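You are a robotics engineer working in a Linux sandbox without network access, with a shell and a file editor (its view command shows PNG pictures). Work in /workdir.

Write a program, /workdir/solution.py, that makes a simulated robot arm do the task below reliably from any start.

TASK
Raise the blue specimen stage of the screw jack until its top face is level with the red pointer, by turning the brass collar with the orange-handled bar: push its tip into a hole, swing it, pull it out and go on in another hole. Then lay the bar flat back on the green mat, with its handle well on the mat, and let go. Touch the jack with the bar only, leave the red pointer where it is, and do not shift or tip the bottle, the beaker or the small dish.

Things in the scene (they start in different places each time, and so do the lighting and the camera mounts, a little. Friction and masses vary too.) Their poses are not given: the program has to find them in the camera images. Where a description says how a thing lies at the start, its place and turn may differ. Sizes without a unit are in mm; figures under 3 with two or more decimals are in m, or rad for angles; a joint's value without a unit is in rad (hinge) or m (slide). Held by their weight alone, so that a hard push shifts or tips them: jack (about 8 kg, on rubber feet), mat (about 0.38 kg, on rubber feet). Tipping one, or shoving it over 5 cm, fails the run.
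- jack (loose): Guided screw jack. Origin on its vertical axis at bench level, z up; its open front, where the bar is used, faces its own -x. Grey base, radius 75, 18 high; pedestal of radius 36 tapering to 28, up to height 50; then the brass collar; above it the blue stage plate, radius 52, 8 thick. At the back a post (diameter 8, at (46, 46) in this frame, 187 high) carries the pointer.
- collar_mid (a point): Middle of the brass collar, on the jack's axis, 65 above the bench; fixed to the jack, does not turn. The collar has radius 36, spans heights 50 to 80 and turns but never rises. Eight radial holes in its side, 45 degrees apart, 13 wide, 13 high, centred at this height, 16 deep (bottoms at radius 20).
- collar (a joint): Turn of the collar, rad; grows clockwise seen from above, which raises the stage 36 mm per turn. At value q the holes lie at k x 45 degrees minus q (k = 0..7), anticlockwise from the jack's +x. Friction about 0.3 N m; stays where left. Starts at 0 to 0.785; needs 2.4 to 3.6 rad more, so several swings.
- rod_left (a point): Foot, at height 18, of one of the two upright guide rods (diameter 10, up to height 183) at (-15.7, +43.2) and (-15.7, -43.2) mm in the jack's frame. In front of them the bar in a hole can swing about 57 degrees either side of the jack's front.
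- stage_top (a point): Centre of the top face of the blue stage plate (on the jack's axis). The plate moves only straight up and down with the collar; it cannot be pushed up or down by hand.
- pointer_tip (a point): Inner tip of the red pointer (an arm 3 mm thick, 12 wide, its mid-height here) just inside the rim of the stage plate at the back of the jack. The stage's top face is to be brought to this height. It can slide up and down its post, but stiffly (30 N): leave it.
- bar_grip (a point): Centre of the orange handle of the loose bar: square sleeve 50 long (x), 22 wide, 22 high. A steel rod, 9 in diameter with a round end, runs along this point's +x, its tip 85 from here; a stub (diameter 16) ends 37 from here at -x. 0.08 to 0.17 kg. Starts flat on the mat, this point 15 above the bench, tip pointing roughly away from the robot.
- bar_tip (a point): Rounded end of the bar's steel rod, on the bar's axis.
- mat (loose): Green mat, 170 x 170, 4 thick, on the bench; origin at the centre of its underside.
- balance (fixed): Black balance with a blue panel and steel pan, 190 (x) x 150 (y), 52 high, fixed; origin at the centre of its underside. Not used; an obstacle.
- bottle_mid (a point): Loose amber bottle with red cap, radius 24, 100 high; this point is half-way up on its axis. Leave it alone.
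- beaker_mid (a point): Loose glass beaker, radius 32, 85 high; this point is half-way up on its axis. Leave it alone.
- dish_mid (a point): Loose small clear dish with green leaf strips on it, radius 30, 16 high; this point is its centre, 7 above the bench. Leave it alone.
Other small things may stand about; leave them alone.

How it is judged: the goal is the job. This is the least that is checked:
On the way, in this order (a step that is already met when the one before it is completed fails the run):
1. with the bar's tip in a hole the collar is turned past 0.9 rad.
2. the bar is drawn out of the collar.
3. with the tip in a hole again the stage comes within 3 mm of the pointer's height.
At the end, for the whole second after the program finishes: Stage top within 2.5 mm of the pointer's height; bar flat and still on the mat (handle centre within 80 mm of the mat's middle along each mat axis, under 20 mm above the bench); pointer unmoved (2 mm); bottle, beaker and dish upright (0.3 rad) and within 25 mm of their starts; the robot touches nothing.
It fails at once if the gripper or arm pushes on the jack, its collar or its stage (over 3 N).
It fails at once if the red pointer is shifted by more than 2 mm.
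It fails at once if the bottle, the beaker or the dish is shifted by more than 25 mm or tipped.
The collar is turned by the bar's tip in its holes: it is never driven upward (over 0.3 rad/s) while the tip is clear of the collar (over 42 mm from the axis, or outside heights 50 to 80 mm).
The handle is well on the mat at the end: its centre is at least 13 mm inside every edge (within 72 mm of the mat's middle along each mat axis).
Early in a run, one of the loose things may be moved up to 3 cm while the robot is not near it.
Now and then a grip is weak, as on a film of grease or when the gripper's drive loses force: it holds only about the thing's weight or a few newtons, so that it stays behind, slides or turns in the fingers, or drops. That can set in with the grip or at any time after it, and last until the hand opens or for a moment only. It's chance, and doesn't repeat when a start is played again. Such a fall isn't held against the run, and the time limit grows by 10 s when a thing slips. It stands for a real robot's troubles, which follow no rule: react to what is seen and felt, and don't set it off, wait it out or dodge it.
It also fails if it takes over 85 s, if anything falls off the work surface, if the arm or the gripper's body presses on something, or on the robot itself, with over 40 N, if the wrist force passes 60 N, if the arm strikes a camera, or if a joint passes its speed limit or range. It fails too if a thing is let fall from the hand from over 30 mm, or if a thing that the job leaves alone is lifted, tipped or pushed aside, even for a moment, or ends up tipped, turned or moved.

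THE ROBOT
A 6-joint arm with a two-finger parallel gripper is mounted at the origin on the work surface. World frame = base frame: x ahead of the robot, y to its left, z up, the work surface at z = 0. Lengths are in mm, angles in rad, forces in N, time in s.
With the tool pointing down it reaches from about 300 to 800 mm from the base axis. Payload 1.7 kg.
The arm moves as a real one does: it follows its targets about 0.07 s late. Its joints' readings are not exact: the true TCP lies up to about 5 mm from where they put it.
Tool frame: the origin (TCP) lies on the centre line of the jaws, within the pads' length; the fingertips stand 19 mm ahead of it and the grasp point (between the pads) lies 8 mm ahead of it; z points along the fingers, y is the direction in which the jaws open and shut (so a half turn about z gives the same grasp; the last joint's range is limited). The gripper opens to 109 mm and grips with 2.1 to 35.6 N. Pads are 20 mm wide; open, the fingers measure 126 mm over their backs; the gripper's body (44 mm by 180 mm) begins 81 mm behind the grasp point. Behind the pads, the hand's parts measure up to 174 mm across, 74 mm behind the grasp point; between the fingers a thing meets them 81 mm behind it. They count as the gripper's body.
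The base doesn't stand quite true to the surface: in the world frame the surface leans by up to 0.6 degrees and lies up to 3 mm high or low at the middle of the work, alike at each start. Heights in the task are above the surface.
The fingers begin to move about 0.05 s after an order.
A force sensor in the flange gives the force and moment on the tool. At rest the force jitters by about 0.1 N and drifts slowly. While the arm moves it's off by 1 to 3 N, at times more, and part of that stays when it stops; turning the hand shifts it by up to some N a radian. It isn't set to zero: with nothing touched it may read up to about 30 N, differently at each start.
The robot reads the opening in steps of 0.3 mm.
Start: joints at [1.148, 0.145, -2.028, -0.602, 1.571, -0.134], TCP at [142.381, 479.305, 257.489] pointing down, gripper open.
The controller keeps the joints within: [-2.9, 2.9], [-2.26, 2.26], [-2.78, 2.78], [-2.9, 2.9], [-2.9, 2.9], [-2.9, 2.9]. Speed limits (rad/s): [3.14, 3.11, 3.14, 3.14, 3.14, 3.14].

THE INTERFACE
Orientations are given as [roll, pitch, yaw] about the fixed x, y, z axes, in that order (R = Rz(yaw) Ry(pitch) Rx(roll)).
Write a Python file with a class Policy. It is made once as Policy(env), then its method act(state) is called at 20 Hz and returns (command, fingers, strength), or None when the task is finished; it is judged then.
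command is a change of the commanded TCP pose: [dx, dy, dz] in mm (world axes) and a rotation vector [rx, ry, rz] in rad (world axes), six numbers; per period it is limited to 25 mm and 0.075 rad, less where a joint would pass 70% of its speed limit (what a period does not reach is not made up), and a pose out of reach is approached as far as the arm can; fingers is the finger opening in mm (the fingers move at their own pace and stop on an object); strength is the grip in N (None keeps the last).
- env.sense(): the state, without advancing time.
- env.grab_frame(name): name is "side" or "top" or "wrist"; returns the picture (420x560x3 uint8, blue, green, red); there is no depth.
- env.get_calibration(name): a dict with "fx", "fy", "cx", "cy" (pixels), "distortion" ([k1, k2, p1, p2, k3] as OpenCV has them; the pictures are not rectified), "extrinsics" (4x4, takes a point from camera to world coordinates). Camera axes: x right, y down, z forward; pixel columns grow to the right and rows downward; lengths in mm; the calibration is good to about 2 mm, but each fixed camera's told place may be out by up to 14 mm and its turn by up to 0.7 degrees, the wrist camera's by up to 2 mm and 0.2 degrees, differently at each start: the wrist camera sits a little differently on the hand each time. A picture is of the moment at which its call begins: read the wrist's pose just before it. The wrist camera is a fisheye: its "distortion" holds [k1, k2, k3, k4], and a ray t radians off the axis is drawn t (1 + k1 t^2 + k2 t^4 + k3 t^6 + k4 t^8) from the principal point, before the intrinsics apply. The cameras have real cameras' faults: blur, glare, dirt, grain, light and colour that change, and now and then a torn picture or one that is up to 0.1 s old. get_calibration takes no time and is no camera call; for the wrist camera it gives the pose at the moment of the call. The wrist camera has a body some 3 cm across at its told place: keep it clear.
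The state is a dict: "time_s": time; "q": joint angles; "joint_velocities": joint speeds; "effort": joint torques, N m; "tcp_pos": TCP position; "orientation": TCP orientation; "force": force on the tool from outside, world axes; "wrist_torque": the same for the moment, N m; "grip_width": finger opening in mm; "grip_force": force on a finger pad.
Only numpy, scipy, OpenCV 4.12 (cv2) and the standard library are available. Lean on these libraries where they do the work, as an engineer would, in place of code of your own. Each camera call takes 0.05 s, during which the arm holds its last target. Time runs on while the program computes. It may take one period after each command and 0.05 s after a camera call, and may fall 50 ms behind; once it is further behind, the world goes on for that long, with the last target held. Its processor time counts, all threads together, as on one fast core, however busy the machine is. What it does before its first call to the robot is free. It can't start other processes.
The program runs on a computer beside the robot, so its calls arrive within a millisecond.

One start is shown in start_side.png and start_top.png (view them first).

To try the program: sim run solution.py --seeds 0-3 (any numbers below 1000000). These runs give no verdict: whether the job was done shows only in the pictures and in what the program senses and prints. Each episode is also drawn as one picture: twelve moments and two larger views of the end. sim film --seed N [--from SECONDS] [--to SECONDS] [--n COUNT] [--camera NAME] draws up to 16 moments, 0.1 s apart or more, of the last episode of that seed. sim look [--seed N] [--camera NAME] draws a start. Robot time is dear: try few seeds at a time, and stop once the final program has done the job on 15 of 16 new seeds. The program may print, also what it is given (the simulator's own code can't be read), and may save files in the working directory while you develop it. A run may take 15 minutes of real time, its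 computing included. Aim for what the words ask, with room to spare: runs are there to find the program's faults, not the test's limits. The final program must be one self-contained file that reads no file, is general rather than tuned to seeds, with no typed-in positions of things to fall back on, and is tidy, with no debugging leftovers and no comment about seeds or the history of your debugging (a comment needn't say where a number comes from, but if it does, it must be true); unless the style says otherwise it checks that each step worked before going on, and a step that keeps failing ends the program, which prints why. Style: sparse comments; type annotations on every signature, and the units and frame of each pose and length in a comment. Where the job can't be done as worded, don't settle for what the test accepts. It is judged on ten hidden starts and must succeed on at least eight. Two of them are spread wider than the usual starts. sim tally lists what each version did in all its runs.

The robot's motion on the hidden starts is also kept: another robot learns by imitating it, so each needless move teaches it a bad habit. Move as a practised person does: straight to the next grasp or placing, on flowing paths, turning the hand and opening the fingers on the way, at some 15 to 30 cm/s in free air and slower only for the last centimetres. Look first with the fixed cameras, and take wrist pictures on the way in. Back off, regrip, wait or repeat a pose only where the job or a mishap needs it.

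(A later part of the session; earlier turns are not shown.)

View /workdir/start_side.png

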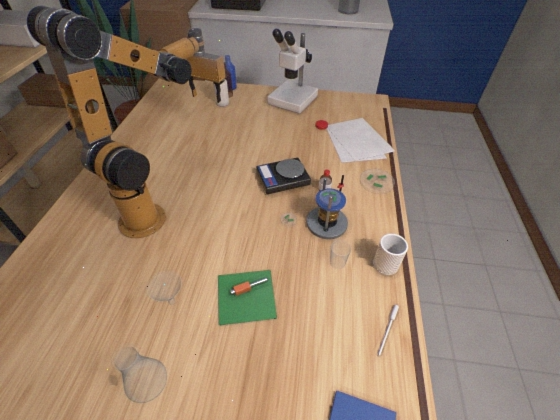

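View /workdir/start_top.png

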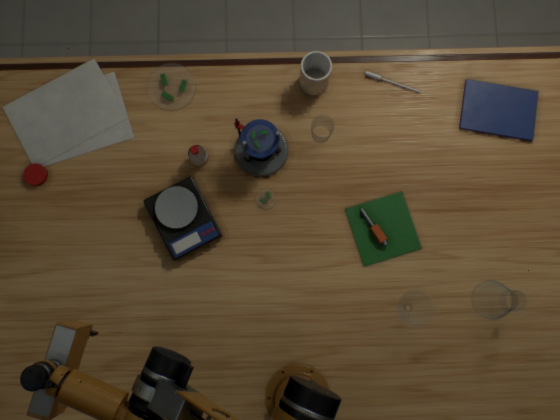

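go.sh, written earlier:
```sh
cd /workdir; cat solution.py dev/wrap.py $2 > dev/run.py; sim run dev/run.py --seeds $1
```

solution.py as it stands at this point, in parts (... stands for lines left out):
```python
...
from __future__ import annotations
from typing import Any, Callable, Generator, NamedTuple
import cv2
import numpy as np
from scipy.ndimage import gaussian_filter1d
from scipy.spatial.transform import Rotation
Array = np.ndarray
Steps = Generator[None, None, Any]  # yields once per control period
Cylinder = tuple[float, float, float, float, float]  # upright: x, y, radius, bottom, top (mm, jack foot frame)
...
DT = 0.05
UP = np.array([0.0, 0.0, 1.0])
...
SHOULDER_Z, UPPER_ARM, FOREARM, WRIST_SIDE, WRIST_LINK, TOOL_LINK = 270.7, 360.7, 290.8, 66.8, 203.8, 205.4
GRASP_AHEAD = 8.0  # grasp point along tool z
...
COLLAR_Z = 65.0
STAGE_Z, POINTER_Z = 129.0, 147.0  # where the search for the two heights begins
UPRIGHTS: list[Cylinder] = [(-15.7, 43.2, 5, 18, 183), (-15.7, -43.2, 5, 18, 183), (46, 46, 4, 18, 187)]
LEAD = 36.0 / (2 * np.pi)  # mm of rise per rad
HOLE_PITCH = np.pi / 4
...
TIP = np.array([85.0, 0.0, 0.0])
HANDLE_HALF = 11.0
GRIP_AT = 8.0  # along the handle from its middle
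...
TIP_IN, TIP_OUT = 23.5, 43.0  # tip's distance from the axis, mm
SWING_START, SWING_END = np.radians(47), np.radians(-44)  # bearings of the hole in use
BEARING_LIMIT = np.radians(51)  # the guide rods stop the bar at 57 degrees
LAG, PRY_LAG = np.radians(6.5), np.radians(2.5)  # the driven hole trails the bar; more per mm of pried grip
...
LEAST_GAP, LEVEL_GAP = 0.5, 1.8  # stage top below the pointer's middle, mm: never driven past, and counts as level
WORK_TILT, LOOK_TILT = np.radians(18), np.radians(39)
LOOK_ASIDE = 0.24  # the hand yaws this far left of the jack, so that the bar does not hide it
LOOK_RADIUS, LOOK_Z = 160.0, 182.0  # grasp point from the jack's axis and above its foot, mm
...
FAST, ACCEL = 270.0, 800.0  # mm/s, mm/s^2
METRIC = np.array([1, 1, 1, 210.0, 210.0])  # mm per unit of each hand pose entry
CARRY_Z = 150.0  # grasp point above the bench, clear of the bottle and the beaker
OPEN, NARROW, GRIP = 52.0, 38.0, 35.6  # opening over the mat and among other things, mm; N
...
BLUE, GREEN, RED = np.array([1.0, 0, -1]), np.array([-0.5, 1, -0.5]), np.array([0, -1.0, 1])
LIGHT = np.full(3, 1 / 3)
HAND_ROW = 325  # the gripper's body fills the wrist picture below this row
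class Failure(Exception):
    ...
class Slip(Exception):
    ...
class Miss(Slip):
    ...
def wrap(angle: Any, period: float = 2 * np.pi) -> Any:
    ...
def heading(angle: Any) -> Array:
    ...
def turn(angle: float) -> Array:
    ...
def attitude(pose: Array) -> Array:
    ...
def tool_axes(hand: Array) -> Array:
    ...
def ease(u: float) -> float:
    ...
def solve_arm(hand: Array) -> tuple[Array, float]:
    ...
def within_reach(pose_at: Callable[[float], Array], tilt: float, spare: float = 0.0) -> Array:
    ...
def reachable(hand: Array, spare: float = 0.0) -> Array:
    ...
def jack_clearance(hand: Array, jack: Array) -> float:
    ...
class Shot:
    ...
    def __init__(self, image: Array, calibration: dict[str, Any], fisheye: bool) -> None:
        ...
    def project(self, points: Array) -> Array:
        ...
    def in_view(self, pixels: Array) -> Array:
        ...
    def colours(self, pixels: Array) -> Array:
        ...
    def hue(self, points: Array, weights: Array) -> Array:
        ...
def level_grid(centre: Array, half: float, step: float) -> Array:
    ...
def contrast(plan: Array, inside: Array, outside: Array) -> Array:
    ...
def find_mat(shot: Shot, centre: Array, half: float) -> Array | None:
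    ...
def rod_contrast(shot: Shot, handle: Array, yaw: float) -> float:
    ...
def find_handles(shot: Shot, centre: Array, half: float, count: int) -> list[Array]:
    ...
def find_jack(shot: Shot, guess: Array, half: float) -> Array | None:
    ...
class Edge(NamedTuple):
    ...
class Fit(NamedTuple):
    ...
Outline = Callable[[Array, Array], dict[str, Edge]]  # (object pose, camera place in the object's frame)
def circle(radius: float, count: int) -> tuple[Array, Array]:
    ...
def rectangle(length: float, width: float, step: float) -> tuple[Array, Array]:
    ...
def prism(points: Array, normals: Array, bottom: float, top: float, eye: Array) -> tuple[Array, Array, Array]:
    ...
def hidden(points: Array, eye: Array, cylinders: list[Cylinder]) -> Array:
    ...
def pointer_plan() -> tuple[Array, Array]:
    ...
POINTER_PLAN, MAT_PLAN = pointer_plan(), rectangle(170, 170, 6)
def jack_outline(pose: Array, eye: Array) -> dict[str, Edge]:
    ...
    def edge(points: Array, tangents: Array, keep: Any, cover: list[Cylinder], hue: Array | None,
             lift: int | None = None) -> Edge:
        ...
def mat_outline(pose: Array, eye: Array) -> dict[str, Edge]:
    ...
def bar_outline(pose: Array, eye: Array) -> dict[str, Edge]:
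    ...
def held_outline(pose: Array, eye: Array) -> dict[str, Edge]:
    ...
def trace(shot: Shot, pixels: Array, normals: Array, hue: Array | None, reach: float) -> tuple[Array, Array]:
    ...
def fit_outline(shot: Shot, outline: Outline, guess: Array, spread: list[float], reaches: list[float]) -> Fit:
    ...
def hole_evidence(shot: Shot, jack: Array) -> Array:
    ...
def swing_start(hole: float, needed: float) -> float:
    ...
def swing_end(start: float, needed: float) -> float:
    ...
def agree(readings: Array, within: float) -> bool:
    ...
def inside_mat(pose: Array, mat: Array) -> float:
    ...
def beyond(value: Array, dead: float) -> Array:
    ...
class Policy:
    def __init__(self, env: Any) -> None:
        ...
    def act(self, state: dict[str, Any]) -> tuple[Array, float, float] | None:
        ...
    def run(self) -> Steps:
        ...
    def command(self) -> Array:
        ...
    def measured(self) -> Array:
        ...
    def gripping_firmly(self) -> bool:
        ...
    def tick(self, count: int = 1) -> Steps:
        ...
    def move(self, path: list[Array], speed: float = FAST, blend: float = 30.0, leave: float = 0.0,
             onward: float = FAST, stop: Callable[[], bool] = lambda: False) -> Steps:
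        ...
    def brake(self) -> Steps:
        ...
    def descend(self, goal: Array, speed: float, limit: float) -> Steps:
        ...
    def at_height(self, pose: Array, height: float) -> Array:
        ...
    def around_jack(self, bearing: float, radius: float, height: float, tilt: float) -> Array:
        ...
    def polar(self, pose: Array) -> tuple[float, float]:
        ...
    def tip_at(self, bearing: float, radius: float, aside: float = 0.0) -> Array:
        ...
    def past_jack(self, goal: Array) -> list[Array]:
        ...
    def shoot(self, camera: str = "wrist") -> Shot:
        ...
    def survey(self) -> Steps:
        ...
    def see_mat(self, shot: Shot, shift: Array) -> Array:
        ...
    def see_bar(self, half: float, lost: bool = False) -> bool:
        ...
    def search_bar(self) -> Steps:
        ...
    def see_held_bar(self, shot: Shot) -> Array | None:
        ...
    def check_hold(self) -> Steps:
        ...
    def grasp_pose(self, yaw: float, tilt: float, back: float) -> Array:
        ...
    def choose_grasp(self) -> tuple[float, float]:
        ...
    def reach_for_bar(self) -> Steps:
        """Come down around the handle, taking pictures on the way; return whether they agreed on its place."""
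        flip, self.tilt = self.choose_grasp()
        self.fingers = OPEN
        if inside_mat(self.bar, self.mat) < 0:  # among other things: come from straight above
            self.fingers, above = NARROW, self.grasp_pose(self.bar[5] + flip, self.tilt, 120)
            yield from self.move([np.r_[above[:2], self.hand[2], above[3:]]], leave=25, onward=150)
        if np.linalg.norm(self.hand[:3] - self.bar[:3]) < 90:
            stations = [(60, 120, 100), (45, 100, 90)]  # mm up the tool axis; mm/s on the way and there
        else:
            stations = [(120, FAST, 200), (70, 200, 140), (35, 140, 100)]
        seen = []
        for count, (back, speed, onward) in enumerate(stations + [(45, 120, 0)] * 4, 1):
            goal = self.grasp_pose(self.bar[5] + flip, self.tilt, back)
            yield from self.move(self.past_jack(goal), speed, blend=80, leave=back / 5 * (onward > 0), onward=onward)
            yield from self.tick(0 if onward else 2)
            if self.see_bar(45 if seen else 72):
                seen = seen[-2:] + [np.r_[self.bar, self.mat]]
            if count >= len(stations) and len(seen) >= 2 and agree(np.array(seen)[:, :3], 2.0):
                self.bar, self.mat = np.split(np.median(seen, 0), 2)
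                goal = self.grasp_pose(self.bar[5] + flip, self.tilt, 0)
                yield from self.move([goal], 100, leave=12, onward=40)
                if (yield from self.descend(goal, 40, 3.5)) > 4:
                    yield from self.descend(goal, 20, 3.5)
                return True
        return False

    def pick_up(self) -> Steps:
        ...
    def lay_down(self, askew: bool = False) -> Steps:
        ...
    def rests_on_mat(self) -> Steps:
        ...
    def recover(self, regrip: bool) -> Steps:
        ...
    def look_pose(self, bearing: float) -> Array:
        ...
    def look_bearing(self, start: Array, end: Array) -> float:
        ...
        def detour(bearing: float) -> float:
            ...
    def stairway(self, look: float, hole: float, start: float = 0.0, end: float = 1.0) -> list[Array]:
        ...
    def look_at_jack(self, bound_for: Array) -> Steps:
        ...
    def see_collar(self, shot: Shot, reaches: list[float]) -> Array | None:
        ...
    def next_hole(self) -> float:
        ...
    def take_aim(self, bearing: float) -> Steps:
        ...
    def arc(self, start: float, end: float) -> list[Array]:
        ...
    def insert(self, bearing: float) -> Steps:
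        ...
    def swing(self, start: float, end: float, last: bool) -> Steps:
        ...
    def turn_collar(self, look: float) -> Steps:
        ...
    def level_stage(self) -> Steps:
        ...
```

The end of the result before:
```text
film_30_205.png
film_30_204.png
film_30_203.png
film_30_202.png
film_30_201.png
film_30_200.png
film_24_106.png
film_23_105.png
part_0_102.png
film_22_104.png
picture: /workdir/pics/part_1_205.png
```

```bash
cd /workdir && cat dev/mock.py
```

View /workdir/pics/film_30_205.png

```text
import sys; sys.path.insert(0,'.')
import solution as S
from solution import *
np.set_printoptions(precision=0,suppress=True,linewidth=200)
def trial(seed):
    g=np.random.default_rng(seed); J=np.array([g.uniform(465,740),g.uniform(-160,160),60,0,0,g.uniform(-.42,.42),0,0]); q0=g.uniform(0,.785); gap=[g.uniform(13.8,20.6)]
    side=g.choice([-1,1])
    while True:
        M=np.array([g.uniform(340,600),side*g.uniform(200,470),0,0,0,0.])
        if np.linalg.norm(M[:2]-J[:2])>280: break
    B=M+[*g.uniform(-55,55,2),11,0,0,g.uniform(-1.2,1.2)]; J[6:]=148-gap[0],148; q=[q0]
    class P(Policy):
        def shoot(s,c='wrist'): return None
        def survey(s):
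            s.hand=s.sent=s.measured(); e=np.r_[g.uniform(-20,20,2)]; s.mat=M.copy(); s.bar=B.copy(); s.jack=J.copy(); s.jack[:2]+=e; s.bar[:2]+=e; yield
        def see_bar(s,h,lost=False):
            if not s.done: s.bar=B.copy()
            return True
        def see_held_bar(s,sh): return s.held
        def see_collar(s,sh,r): return J[:3]
        def swing(s,a,b,last):
            yield from super().swing(a,b,last); J[6]+=(a-b)*LEAD; q[0]+=a-b; return b
    S.find_jack=lambda *a:J.copy(); S.fit_outline=lambda *a:Fit(J.copy(),dict(stage=50,collar=20,pedestal=20,pointer=30),dict(pointer=1))
    S.hole_evidence=lambda *a:np.cos(8*(np.radians(np.arange(45))+q[0]))
    p=P(None); h=np.array([142.4,479.3,249.5,1.282,0]); w=108; R={}; n=0
    def rec(k,v): R[k]=min(R.get(k,1e9),v)
    while n<1500:
        st=dict(time_s=n*DT,tcp_pos=h[:3]-8*tool_axes(h)[:,2],orientation=[np.pi,-h[4],h[3]],force=np.zeros(3),wrist_torque=np.zeros(3),grip_width=max(w,22),grip_force=35.*(w<22))
        r=p.act(st); n+=1
        if r is None: break
        h=p.sent; w=r[1]; jq,room=solve_arm(h); rec('room',room); rec('hand',jack_clearance(h,J)); rec('qlim',57.3*(np.array([2.9,2.26,2.78,2.9,2.9,2.9])-abs(jq)).min()); rec('lagcmd',-np.linalg.norm((reachable(p.hand)-h)*METRIC))
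        pts=np.array([(x,y,z) for x in(-10,10) for y,z in((-21,11),(21,11),(-30,-35),(30,-35),(-60,-74),(60,-74))]+[(x,y,-81) for x in(-22,22) for y in (-90,-45,45,90)])@tool_axes(h).T+h[:3]
        if p.holding:
            fr=tool_axes(h)@tool_axes(np.r_[0,0,0,0,p.tilt]).T; rod=h[:3]+(p.held[:3]+np.arange(-37,82,4.)[:,None]*[1,0,0])@fr.T; L=(rod-J[:3])@turn(J[5])+65*UP
            cyl=UPRIGHTS+[(0,0,52,J[6]-8,J[6]),(0,0,38,J[6],J[6]+13),(0,0,75,0,18)]+[(0,0,36,18,80)]*(p.engaged is None)
            for i,(cx,cy,rr,a,b) in enumerate(cyl): rec('bar%d'%i,np.hypot(np.maximum(np.hypot(L[:,0]-cx,L[:,1]-cy)-rr,0),np.maximum(np.maximum(a-L[:,2],L[:,2]-b),0)).min()-4.5)
            if p.engaged is not None: rec('pitch',-57.3*abs(h[4]-p.tilt))
            pts=np.vstack([pts,rod-[0,0,11]])
        for b in np.radians([-105,-90,-75,-67,67,75,90,105]):
            c=J[:3]-165*heading(J[5]+b)
            if np.linalg.norm(c[:2]-M[:2])>140 and np.linalg.norm(c[:2]-B[:2])>140:
                d=np.linalg.norm(pts[:,:2]-c[:2],axis=1); z=pts[:,2]+4
                c_=np.minimum(np.maximum(d-32,z-85),np.maximum(d-12,z-100)); i=c_.argmin(); rec('glass %s %s %s'%('67' if abs(b)<1.2 else '75+','hold' if p.holding else 'free','low' if h[2]<30 else 'work' if h[2]<75 else 'high')+(' rod' if i>=20 else ' body' if i>=12 else ' fing'),c_[i])
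    R['T']=-n*DT; R['done']=p.done
    return R,J,M
W={}
for seed in range(150):
    R,J,M=trial(seed)
    for k,v in R.items(): W.setdefault(k,[]).append((round(float(v),1),seed,int(J[0]),int(J[1])))
for k,v in W.items(): v.sort(); print(k,v[:4],'med',v[len(v)//2][0])
```

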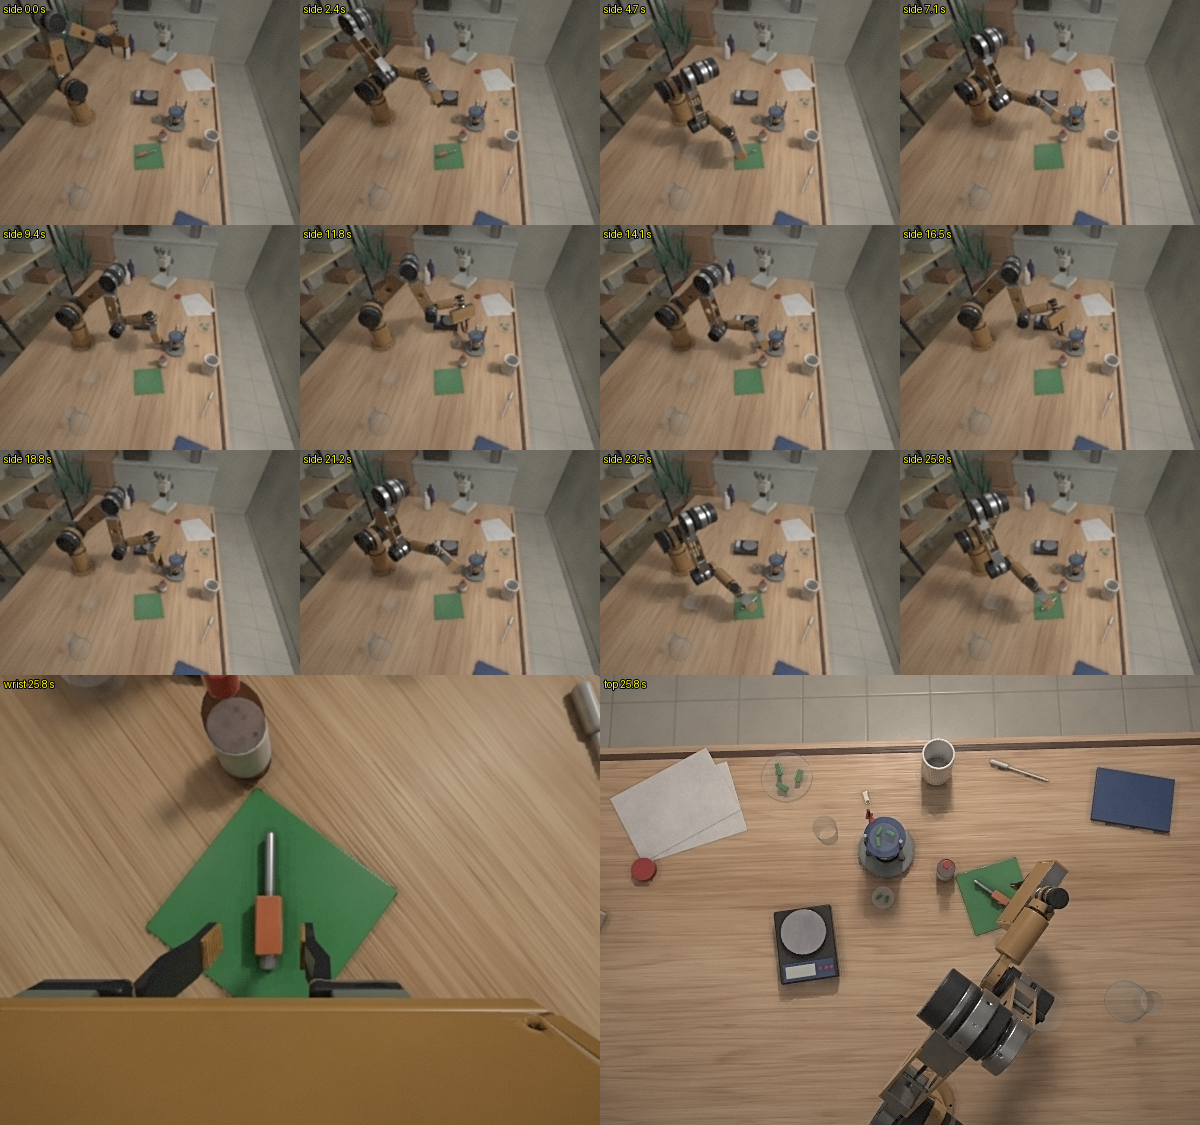

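```bash
cd /workdir && python3 - <<'E'
s=open('dev/mock.py').read()
s=s.replace("yield from super().swing(a,b,last);","s.sw=True; yield from super().swing(a,b,last); s.sw=False;")
s=s.replace("wrist_torque=np.zeros(3)","wrist_torque=np.array([0,0,-3.*getattr(p,'sw',0)])")
open('dev/mock.py','w').write(s)
E
timeout 900 python3 dev/mock.py 2>&1 | cut -c1-170
```

```bash
cd /workdir && bash dev/go.sh 210 dev/h_hole.py 2>&1 | cut -c1-220; bash dev/go.sh 211 dev/h_weak.py 2>&1 | cut -c1-220
```

```text
room [(-1.5, 35, 557, -13), (-1.3, 70, 569, 71), (-0.9, 60, 554, -151), (-0.6, 132, 504, 97)] med 2.2
hand [(14.6, 65, 478, 5), (19.5, 2, 536, -64), (19.5, 27, 656, -59), (19.5, 53, 468, 70)] med 34.7
qlim [(1.2, 35, 557, -13), (1.2, 70, 569, 71), (1.3, 60, 554, -151), (1.4, 25, 509, -159)] med 9.7
lagcmd [(-23.3, 33, 587, 21), (-23.3, 83, 552, -145), (-22.4, 22, 565, -96), (-20.1, 26, 600, -84)] med -0.0
glass 75+ free high body [(54.0, 58, 549, 121), (54.0, 93, 736, 13), (55.8, 26, 600, -84), (56.9, 88, 521, 65)] med 164.4
glass 67 free high body [(54.0, 58, 549, 121), (56.9, 88, 521, 65), (61.9, 114, 665, -114), (62.0, 113, 484, -111)] med 163.2
glass 75+ free work body [(24.9, 93, 736, 13), (25.6, 58, 549, 121), (27.2, 88, 521, 65), (32.2, 65, 478, 5)] med 199.7
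glass 67 free work body [(30.4, 58, 549, 121), (32.2, 113, 484, -111), (33.3, 114, 665, -114), (41.7, 88, 521, 65)] med 207.3
glass 75+ free low body [(24.2, 93, 736, 13), (26.6, 88, 521, 65), (27.0, 58, 549, 121), (30.2, 65, 478, 5)] med 199.4
glass 67 free low body [(22.2, 113, 484, -111), (31.9, 114, 665, -114), (33.1, 58, 549, 121), (46.0, 103, 550, -88)] med 203.5
bar0 [(4.7, 20, 542, -12), (4.7, 23, 655, 45), (4.7, 33, 587, 21), (4.7, 37, 658, 51)] med 6.0
bar1 [(8.5, 1, 605, 144), (8.5, 35, 557, -13), (8.5, 70, 569, 71), (8.5, 116, 512, 120)] med 9.2
bar2 [(42.3, 135, 615, -70), (46.2, 102, 508, 27), (52.3, 35, 557, -13), (59.5, 20, 542, -12)] med 60.3
bar3 [(18.2, 27, 656, -59), (18.4, 18, 574, 69), (18.5, 2, 536, -64), (18.6, 65, 478, 5)] med 19.5
bar4 [(33.3, 27, 656, -59), (33.4, 18, 574, 69), (33.5, 65, 478, 5), (33.6, 2, 536, -64)] med 34.6
bar5 [(41.5, 102, 508, 27), (41.6, 112, 497, 110), (41.7, 36, 514, -32), (42.3, 32, 509, 23)] med 42.5
bar6 [(7.7, 0, 640, -73), (7.7, 1, 605, 144), (7.7, 2, 536, -64), (7.7, 3, 488, -84)] med 7.7
glass 75+ hold low body [(24.2, 93, 736, 13), (26.6, 88, 521, 65), (30.3, 58, 549, 121), (30.3, 65, 478, 5)] med 190.9
glass 67 hold low body [(22.2, 113, 484, -111), (31.9, 114, 665, -114), (36.8, 58, 549, 121), (46.0, 103, 550, -88)] med 198.5
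glass 75+ hold work body [(24.2, 93, 736, 13), (28.3, 88, 521, 65), (30.3, 58, 549, 121), (35.4, 65, 478, 5)] med 41.3
glass 67 hold work body [(31.9, 114, 665, -114), (35.0, 113, 484, -111), (36.8, 58, 549, 121), (41.3, 0, 640, -73)] med 41.3
glass 75+ hold high body [(49.1, 67, 578, -119), (49.1, 98, 724, 112), (49.2, 77, 681, 16), (49.3, 82, 739, 113)] med 64.6
glass 67 hold high body [(49.1, 105, 640, 157), (49.5, 110, 720, 3), (50.1, 63, 619, 157), (50.9, 24, 555, -30)] med 86.8
glass 75+ hold high rod [(21.0, 65, 478, 5), (25.9, 127, 482, -92), (26.8, 126, 466, 141), (27.3, 12, 533, 142)] med 53.5
glass 67 hold high rod [(17.3, 65, 478, 5), (18.8, 126, 466, 141), (21.1, 11, 500, 0), (21.5, 12, 533, 142)] med 48.7
glass 67 hold high fing [(5.4, 126, 466, 141), (5.5, 67, 578, -119), (5.8, 116, 512, 120), (6.0, 35, 557, -13)] med 27.6
glass 75+ hold high fing [(19.2, 126, 466, 141), (23.0, 67, 578, -119), (24.1, 60, 554, -151), (24.2, 11, 500, 0)] med 41.9
glass 75+ hold work rod [(38.7, 48, 571, 30), (41.8, 39, 602, 12), (43.0, 80, 667, -154), (47.1, 101, 724, -44)] med 146.2
glass 67 hold work rod [(12.6, 20, 542, -12), (12.6, 23, 655, 45), (12.6, 33, 587, 21), (12.6, 37, 658, 51)] med 146.3
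glass 67 hold work fing [(9.7, 126, 466, 141), (10.4, 97, 650, -21), (10.6, 67, 578, -119), (10.7, 53, 468, 70)] med 15.3
glass 75+ hold work fing [(16.2, 1, 605, 144), (16.2, 20, 542, -12), (16.2, 33, 587, 21), (16.2, 35, 557, -13)] med 16.3
pitch [(-6.3, 112, 497, 110), (-3.9, 132, 504, 97), (-0.9, 34, 466, 119), (-0.0, 0, 640, -73)] med -0.0
glass 75+ hold low rod [(38.7, 48, 571, 30), (41.8, 39, 602, 12), (46.2, 80, 667, -154), (47.1, 101, 724, -44)] med 168.7
glass 67 hold low rod [(39.1, 101, 724, -44), (46.5, 38, 598, -80), (52.0, 39, 602, 12), (54.0, 52, 634, 23)] med 178.7
glass 75+ free low fing [(88.2, 39, 602, 12), (92.6, 68, 598, 111), (98.1, 48, 571, 30), (100.8, 21, 679, 33)] med 206.6
glass 75+ free work fing [(92.3, 39, 602, 12), (97.0, 68, 598, 111), (102.5, 48, 571, 30), (105.1, 80, 667, -154)] med 212.4
glass 75+ free high fing [(46.7, 65, 478, 5), (48.3, 112, 497, 110), (53.4, 12, 533, 142), (53.7, 26, 600, -84)] med 140.7
T [(-28.7, 132, 504, 97), (-28.6, 75, 523, -110), (-28.4, 34, 466, 119), (-28.1, 32, 509, 23)] med -23.7
done [(1.0, 0, 640, -73), (1.0, 1, 605, 144), (1.0, 2, 536, -64), (1.0, 3, 488, -84)] med 1.0
glass 67 free high fing [(51.8, 26, 600, -84), (51.9, 112, 497, 110), (53.4, 113, 484, -111), (55.2, 144, 683, -140)] med 125.5
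glass 67 free work fing [(55.2, 88, 521, 65), (91.7, 39, 602, 12), (92.4, 101, 724, -44), (101.9, 4, 724, 3)] med 211.3
glass 67 free low fing [(87.8, 39, 602, 12), (88.2, 101, 724, -44), (96.6, 144, 683, -140), (97.9, 4, 724, 3)] med 206.9
```

```text
seed 210: ran (51.03 s, 0.13 s of it while the program computed)
  peaks (forces smoothed over 0.04 s; joint_speed as a share of its limit): {'wrist_N': 12.79, 'joint_speed': 0.56}
  printed:
      0.0-  3.5 pick_up bar [410.9 331.3  10.    0.    0.   10.5] mat [389.5 325.9  -1. ] held [-8.1 -0.  -7.6] tilt 18 None
      3.5-  5.7 look_at_jack at -40 jack [582.9 -59.3  53.2   0.    0.    3.5 129.5 149. ] gap 19.59 hole 0
      8.1-  8.2 take_aim 45.0->45.0 jack [582.1 -55.3  57.5] held [-8.  -1.  -7.6  0.   0.  -0. ]
      8.2-  8.8 insert 45.0 -> 45.0 lift 0.0
    inject 10.05
    10.2 s: the grip is 0 N at 27 mm
     10.9- 12.3 search_bar bar [503.4  14.3   6.    0.2  -0.4 -72.1] mat [389.5 325.9  -1. ] held [-8.  -1.  -7.6] tilt 18 None
     10.2- 12.3 recover 
     12.3- 17.0 pick_up bar [504.2   9.4   6.    0.1  -0.3 -73.9] mat [389.5 325.9  -1. ] held [-8.5 -0.  -4.7] tilt 0 None
     17.0- 22.2 lay_down 
     22.2- 29.2 pick_up bar [397.9 314.7  10.3  -0.    0.  310.2] mat [388.2 326.9  -0.7] held [-7.8 -0.  -7.3] tilt 18 None
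     29.2- 31.2 look_at_jack at -40 jack [582.3 -58.4  55.6   0.    0.    4.  133.5 147.7] gap 14.13 hole 37
     33.5- 33.5 take_aim 37.0->37.0 jack [582.  -55.4  57.3] held [-8.1 -1.  -7.3  0.   0.   0. ]
     33.5- 34.1 insert 37.0 -> 37.0 lift 0.0
     34.1- 36.7 swing 37.0 -> -44.0 lift 0.0 ((-42.5), False, 23.2)
     38.0- 38.5 take_aim 2.5->6.0 jack [581.3 -56.6  58.2] held [-6.6 -1.9 -7.3  0.   0.   1. ]
     38.5- 39.1 insert 6.0 -> 5.9 lift 0.0
     39.1- 40.6 swing 5.9 -> -20.0 lift 0.0 ((-20.0), False, 21.9)
     41.9- 42.0 take_aim 25.0->28.0 jack [581.8 -55.8  57.6] held [-7.4 -3.1 -7.3  0.   0.  -0.2]
     42.0- 42.5 insert 28.0 -> 28.0 lift -0.0
     42.5- 44.7 swing 28.0 -> -9.3 lift -0.0 ((-6.6), True, 21.9)
     44.7- 45.8 look_at_jack at -35 jack [581.2 -57.4  58.8   0.    0.    3.5 144.5 145.6] gap 1.11 hole 41
     45.8- 49.5 lay_down 
     49.5- 49.5 rests_on_mat bar [376.  332.9  10.1   0.2   0.  -26.2] mat [388.9 326.1  -0.9] held [-7.4 -3.1 -7.3] tilt 18 True
    data/r_1799220085_582.pkl
seed 210 drawn, picture: /workdir/pics/film_31_210.png
1 run
seed 211: ran (35.9 s)
  peaks (forces smoothed over 0.04 s; joint_speed as a share of its limit): {'wrist_N': 13.21, 'joint_speed': 0.49}
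  printed:
      0.0-  3.5 pick_up bar [427.4 341.8  10.5   0.   -0.   23.7] mat [458.  354.5  -0.5] held [-8.2 -0.  -7.6] tilt 18 None
      3.5-  5.8 look_at_jack at -50 jack [593.8 -62.7  57.8   0.    0.    3.8 130.3 149.7] gap 18.62 hole 33
      8.2-  8.2 take_aim 31.0->31.0 jack [594.  -58.2  58.1] held [-8.6  0.4 -7.6  0.   0.  -0. ]
      8.2-  8.9 insert 31.0 -> 31.0 lift -0.4
    inject 10.15
    10.2 s: the grip is 2 N at 24 mm
     11.1- 16.1 lay_down 
     10.2- 16.1 recover 
     16.1- 17.6 pick_up bar [449.1 362.4  10.8  -0.    0.  -33.7] mat [457.9 353.4  -0.2] held [-8.  -0.  -7.3] tilt 18 None
     17.6- 19.8 look_at_jack at -45 jack [594.6 -63.   55.9   0.    0.    4.4 135.5 148.9] gap 13.36 hole 27
     21.8- 21.9 take_aim 24.0->24.0 jack [594.2 -58.3  57.7] held [-8.4  0.5 -7.3  0.   0.  -0.1]
     21.9- 22.4 insert 24.0 -> 24.0 lift 0.0
     22.4- 24.7 swing 24.0 -> -44.0 lift 0.0 ((-44.0), False, 21.9)
     26.6- 26.7 take_aim 46.0->43.0 jack [593.5 -57.7  57.9] held [-8.1  0.4 -7.3  0.   0.  -0.1]
     26.7- 27.3 insert 43.0 -> 43.0 lift 0.0
     27.3- 29.8 swing 43.0 -> -14.6 lift 0.0 ((-11.4), True, 21.9)
     29.8- 30.9 look_at_jack at -45 jack [593.6 -61.9  58.9   0.    0.    4.4 145.4 146.5] gap 1.04 hole 34
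     30.9- 34.5 lay_down 
     34.5- 34.5 rests_on_mat bar [445.1 361.3  10.8  -0.1   0.  -32.1] mat [457.9 353.4  -0.2] held [-8.1  0.4 -7.3] tilt 18 True
    data/r_1799220217_594.pkl
seed 211 drawn, picture: /workdir/pics/film_32_211.png
1 run
```

```bash
cd /workdir && sim film --seed 210 --from 10 --to 30 --n 16 --camera top; python3 - <<'E'
import pickle,numpy as np
np.set_printoptions(precision=1,suppress=True,linewidth=200)
log,im,f=pickle.load(open('data/r_1799220085_582.pkl','rb'))
for r in log[::6]:
    if 10<r['time_s']<30: print('%.1f'%r['time_s'],r['tag'],r['cmd']*[1,1,1,57.3,57.3],np.array(r['force'])-log[0]['force'],round(r['grip_width']))
E
```

```text
picture: /workdir/pics/part_2_210.png
10.1 swing [488.5 -18.8  65.  -20.7  18. ] [ -1.5 -12.5   0.3] 22
10.4 recover [474.2 -13.1  65.  -21.4  18. ] [-0.9 -3.1  1.3] 28
10.7 recover [452.6 -11.7  65.  -18.6  18. ] [-1.3 -3.4  0.8] 18
11.0 search_bar [445.4 -11.2  77.  -17.6  18. ] [-0.6 -4.1 -0.8] 10
11.3 search_bar [445.4 -11.2 147.5 -17.6  18. ] [-0.2 -3.8  0.8] 51
11.6 search_bar [437.7  -8.8 221.1 -17.6  16.7] [-0.  -2.6 -0. ] 52
11.9 search_bar [402.9   2.3 240.7 -17.6  11. ] [ 0.4 -2.2  2.5] 52
12.2 search_bar [388.2   7.  225.  -17.6   8.6] [-1.  -3.6 -0.1] 52
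12.6 pick_up [393.    7.6 225.  -12.3   8.2] [-0.4 -3.2  0.3] 43
12.8 pick_up [411.   10.  225.    7.7   6.9] [-0.8 -2.9  1.6] 38
13.2 pick_up [430.2  12.6 225.   29.2   5.4] [ 0.4 -2.6  1. ] 38
13.4 pick_up [449.5  15.1 225.   50.6   3.9] [-0.3 -2.4 -0.3] 38
13.8 pick_up [468.7  17.7 225.   72.    2.5] [ 0.3 -0.4  0.1] 38
14.1 pick_up [487.4  20.2 225.   92.9   1. ] [-0.3  0.   1.1] 38
14.3 pick_up [499.5  21.8 219.5 106.3   0.1] [-0.7 -0.4  0.4] 38
14.7 pick_up [502.4  22.2 164.7 109.5  -0.1] [-1.6 -0.1  0.4] 38
15.0 pick_up [501.7  19.3 105.4 106.3  -0. ] [-0.8  0.   0.6] 38
15.3 pick_up [501.8  17.6  61.9 105.9  -0. ] [-1.3 -0.3  1.5] 38
15.7 pick_up [501.9  17.1  29.8 106.1  -0. ] [-0.2  0.8  1.4] 38
16.0 pick_up [501.9  17.1  14.3 106.1  -0. ] [-0.8  0.5  0. ] 38
16.3 pick_up [501.9  17.1  10.5 106.1   0. ] [-1.4  0.3  0.2] 38
16.6 pick_up [499.8  24.7  11.8 106.1   0. ] [-1.3 -0.4  0.3] 22
16.9 pick_up [494.8  41.7  14.8 106.1   0. ] [-1.4  0.4 -1.1] 22
17.2 lay_down [491.9  51.8  46.8 106.1   0. ] [-0.3  1.1 -2.4] 22
17.5 lay_down [492.9  48.3 124.6 106.1   0. ] [ 0.7  1.4 -1.9] 22
17.8 lay_down [491.9  50.5 175.9 106.6   0. ] [-1.7  0.9  0.9] 22
18.1 lay_down [473.6 101.  193.2 111.    0. ] [-1.5 -0.9 -0. ] 22
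18.4 lay_down [447.1 174.  195.5 117.3   0. ] [-0.5  0.5 -1.2] 22
18.7 lay_down [420.9 246.3 197.7 123.5   0. ] [ 0.3  0.  -2.1] 22
19.0 lay_down [402.8 296.2 193.8 127.8   0. ] [-2.2  1.7  0.3] 22
19.3 lay_down [396.1 314.7 138.9 129.4   0. ] [-0.5  1.9  0.4] 22
19.6 lay_down [395.3 317.   90.1 129.6   0. ] [-1.   0.5 -1.2] 22
19.9 lay_down [395.  317.9  71.6 129.7   0. ] [-1.9  1.  -0.6] 22
20.2 lay_down [394.7 318.6  55.1 129.8   0. ] [-1.7  1.1 -1.9] 22
20.5 lay_down [394.4 319.4  38.6 129.8   0. ] [-2.5  0.1 -0. ] 22
20.8 lay_down [394.1 320.2  22.1 129.9   0. ] [-1.8  0.7 -0.6] 22
21.1 lay_down [394.  320.5  21.2 129.9  -0. ] [-4.2 -0.7  9.6] 22
21.4 lay_down [396.1 318.   14.5 129.9  -0. ] [-1.6  0.7 -1.7] 22
21.7 lay_down [396.1 318.   20.5 129.9  -0. ] [-1.8  1.1  0.2] 46
22.0 lay_down [396.1 318.   63.9 129.9  -0. ] [-3.1 -0.3 -0.1] 52
22.3 pick_up [396.1 318.   74.5 128.3   0.2] [-1.8  1.1  0.1] 52
22.6 pick_up [395.9 318.3  74.5 118.5   1.1] [-1.6  1.1  0.9] 52
22.9 pick_up [395.7 318.5  74.5 108.8   2.1] [-1.1  0.6 -0. ] 52
23.2 pick_up [395.5 318.8  74.4  99.    3.1] [-1.   1.3 -0.8] 52
23.5 pick_up [395.3 319.   74.4  89.2   4.1] [-0.9 -0.6  0.5] 52
23.8 pick_up [395.1 319.2  74.4  79.4   5. ] [ 0.3 -0.2 -0.1] 52
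24.1 pick_up [394.9 319.5  74.4  69.7   6. ] [ 0.8 -0.1  0.4] 52
24.4 pick_up [394.7 319.7  74.4  59.9   7. ] [-0.5 -1.2  0.1] 52
24.7 pick_up [394.5 320.   74.3  50.1   8. ] [ 0.5 -0.3  0.6] 52
25.0 pick_up [394.3 320.2  74.3  40.3   9. ] [ 0.7 -1.4  0.5] 52
25.3 pick_up [394.  320.5  74.3  30.6   9.9] [ 0.2 -1.7 -0.3] 52
25.6 pick_up [393.8 320.7  74.3  20.8  10.9] [ 1.3 -1.7 -0.5] 52
25.9 pick_up [393.6 321.   74.3  11.   11.9] [ 0.2 -3.   0.6] 52
26.2 pick_up [393.4 321.2  74.2   1.2  12.9] [ 0.5 -2.1  0.5] 52
26.5 pick_up [393.2 321.5  74.2  -8.5  13.8] [ 0.2 -3.8  0.8] 52
26.8 pick_up [393.  321.7  74.2 -18.3  14.8] [-0.4 -3.1  1.2] 52
27.1 pick_up [392.8 321.9  74.2 -28.1  15.8] [-1.1 -3.6  1.4] 52
27.4 pick_up [392.6 322.2  74.2 -37.9  16.8] [-1.2 -3.7  0.5] 52
27.7 pick_up [392.4 322.4  74.1 -47.5  17.7] [-1.7 -4.4  0.1] 52
28.1 pick_up [396.3 316.9  51.3 -49.9  18. ] [-2.4 -4.1  1.5] 52
28.4 pick_up [401.1 311.   27.1 -49.8  18. ] [-1.7 -3.2  0.5] 52
28.7 pick_up [403.  308.6  17.3 -49.8  18. ] [-1.6 -3.1  1.3] 52
29.0 pick_up [403.  308.6  17.3 -49.8  18. ] [-1.8 -3.2  0.3] 42
29.3 look_at_jack [403.  308.6  29.3 -49.8  18. ] [-1.9 -4.1 -0.9] 22
29.6 look_at_jack [403.  308.6  92.8 -49.8  18. ] [-2.2 -3.3 -1.4] 22
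29.9 look_at_jack [407.6 284.4 134.  -47.4  19.9] [-2.4 -2.4 -0.2] 22
```

View /workdir/pics/part_2_210.png

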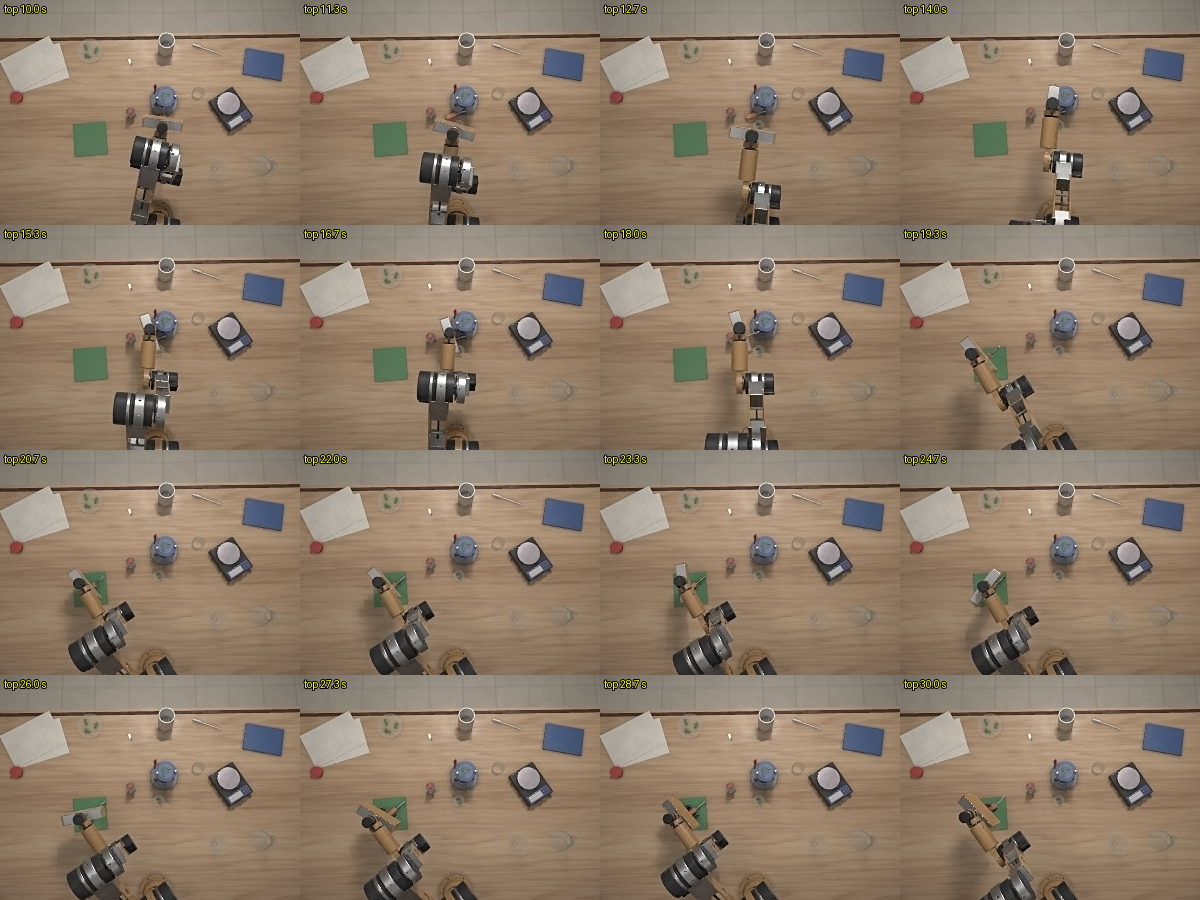

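```bash
cd /workdir && sed -i 's/stations = \[(60, 120, 100), (45, 100, 90)\]/stations = [(60, FAST, 100), (45, 100, 90)]/' solution.py && grep -n "stations = " solution.py && sim run solution.py --seeds 300-303 2>&1 | cut -c1-220
```

```text
784:            stations = [(60, FAST, 100), (45, 100, 90)]  # mm up the tool axis; mm/s on the way and there
786:            stations = [(120, FAST, 200), (70, 200, 140), (35, 140, 100)]
seed 300: ran (26.0 s)
  peaks (forces smoothed over 0.04 s; joint_speed as a share of its limit): {'wrist_N': 13.21, 'joint_speed': 0.49}
  printed:
    4.8 s: the grip is 13 N at 22 mm
seed 301: ran (26.48 s, 0.18 s of it while the program computed)
  peaks (forces smoothed over 0.04 s; joint_speed as a share of its limit): {'wrist_N': 12.86, 'joint_speed': 0.6}
seed 302: ran (22.36 s, 0.16 s of it while the program computed)
  peaks (forces smoothed over 0.04 s; joint_speed as a share of its limit): {'wrist_N': 13.41, 'joint_speed': 0.5}
seed 303: ran (22.74 s, 0.09 s of it while the program computed)
  peaks (forces smoothed over 0.04 s; joint_speed as a share of its limit): {'wrist_N': 14.4, 'joint_speed': 0.49}
seed 300 drawn, picture: /workdir/pics/film_36_300.png
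seed 301 drawn, picture: /workdir/pics/film_36_301.png
seed 302 drawn, picture: /workdir/pics/film_36_302.png
seed 303 drawn, picture: /workdir/pics/film_36_303.png
4 run
```

View /workdir/pics/film_36_300.png

```bash
cd /workdir && sim film --seed 300 --from 3.5 --to 8 --n 12 --camera wrist; sim tally | tail -3
```

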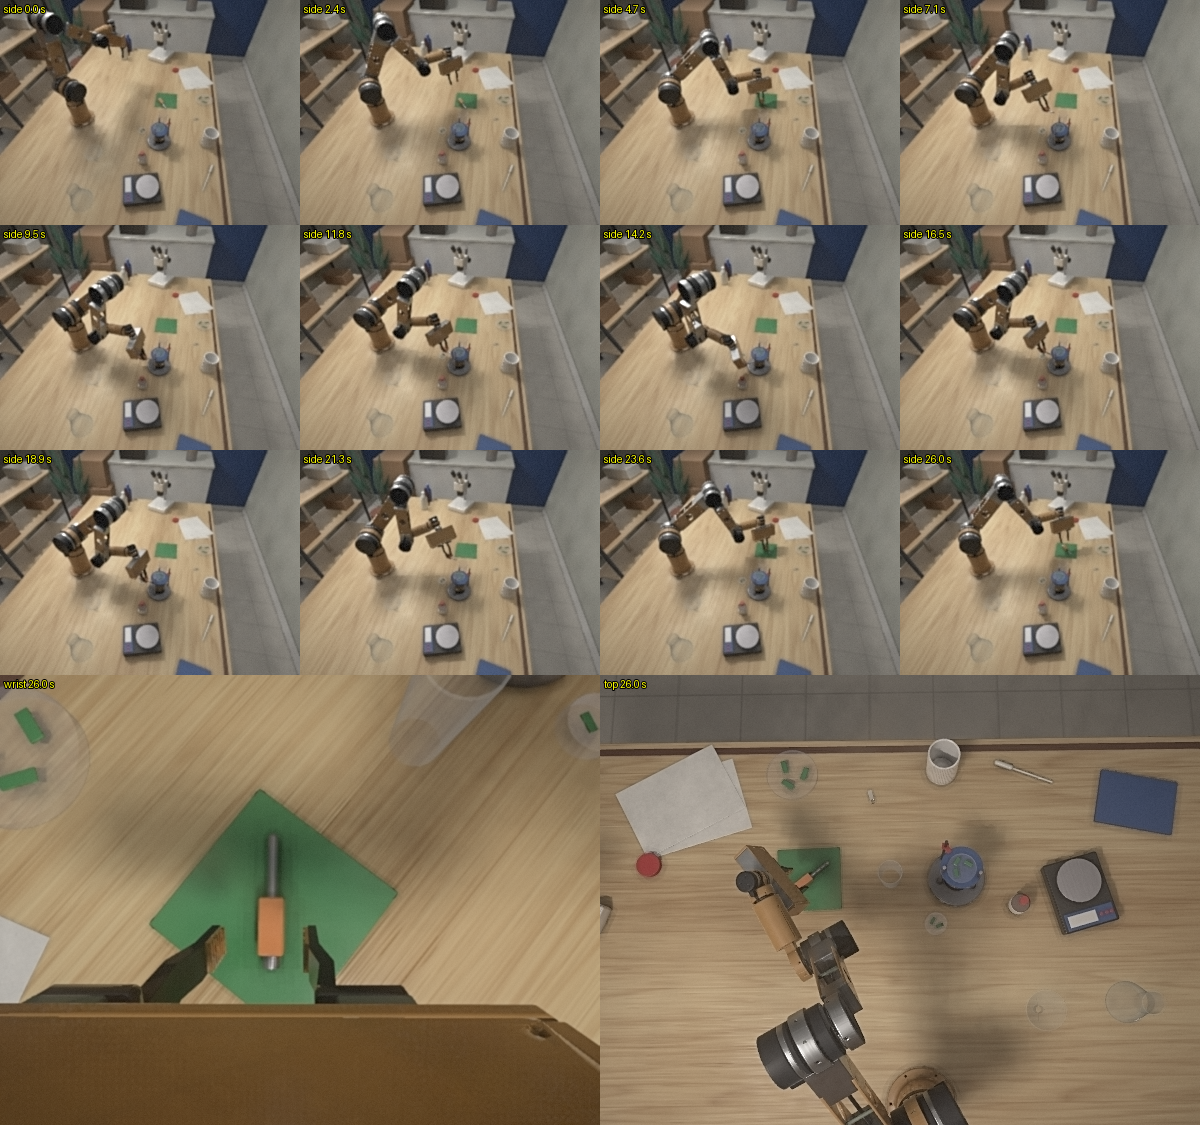

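```text
picture: /workdir/pics/part_3_300.png
version 18, dev/run.py: 1 runs, on seeds 210; peak wrist force 13 N, highest fall 15 mm, largest shift of a thing to be left alone 1 mm
version 19, dev/run.py: 1 runs, on seeds 211; peak wrist force 13 N, highest fall 0 mm, largest shift of a thing to be left alone 0 mm
version 20, solution.py as it stands: 4 runs, on seeds 300-303; peak wrist force 14 N, highest fall 0 mm, largest shift of a thing to be left alone 0 mm
```

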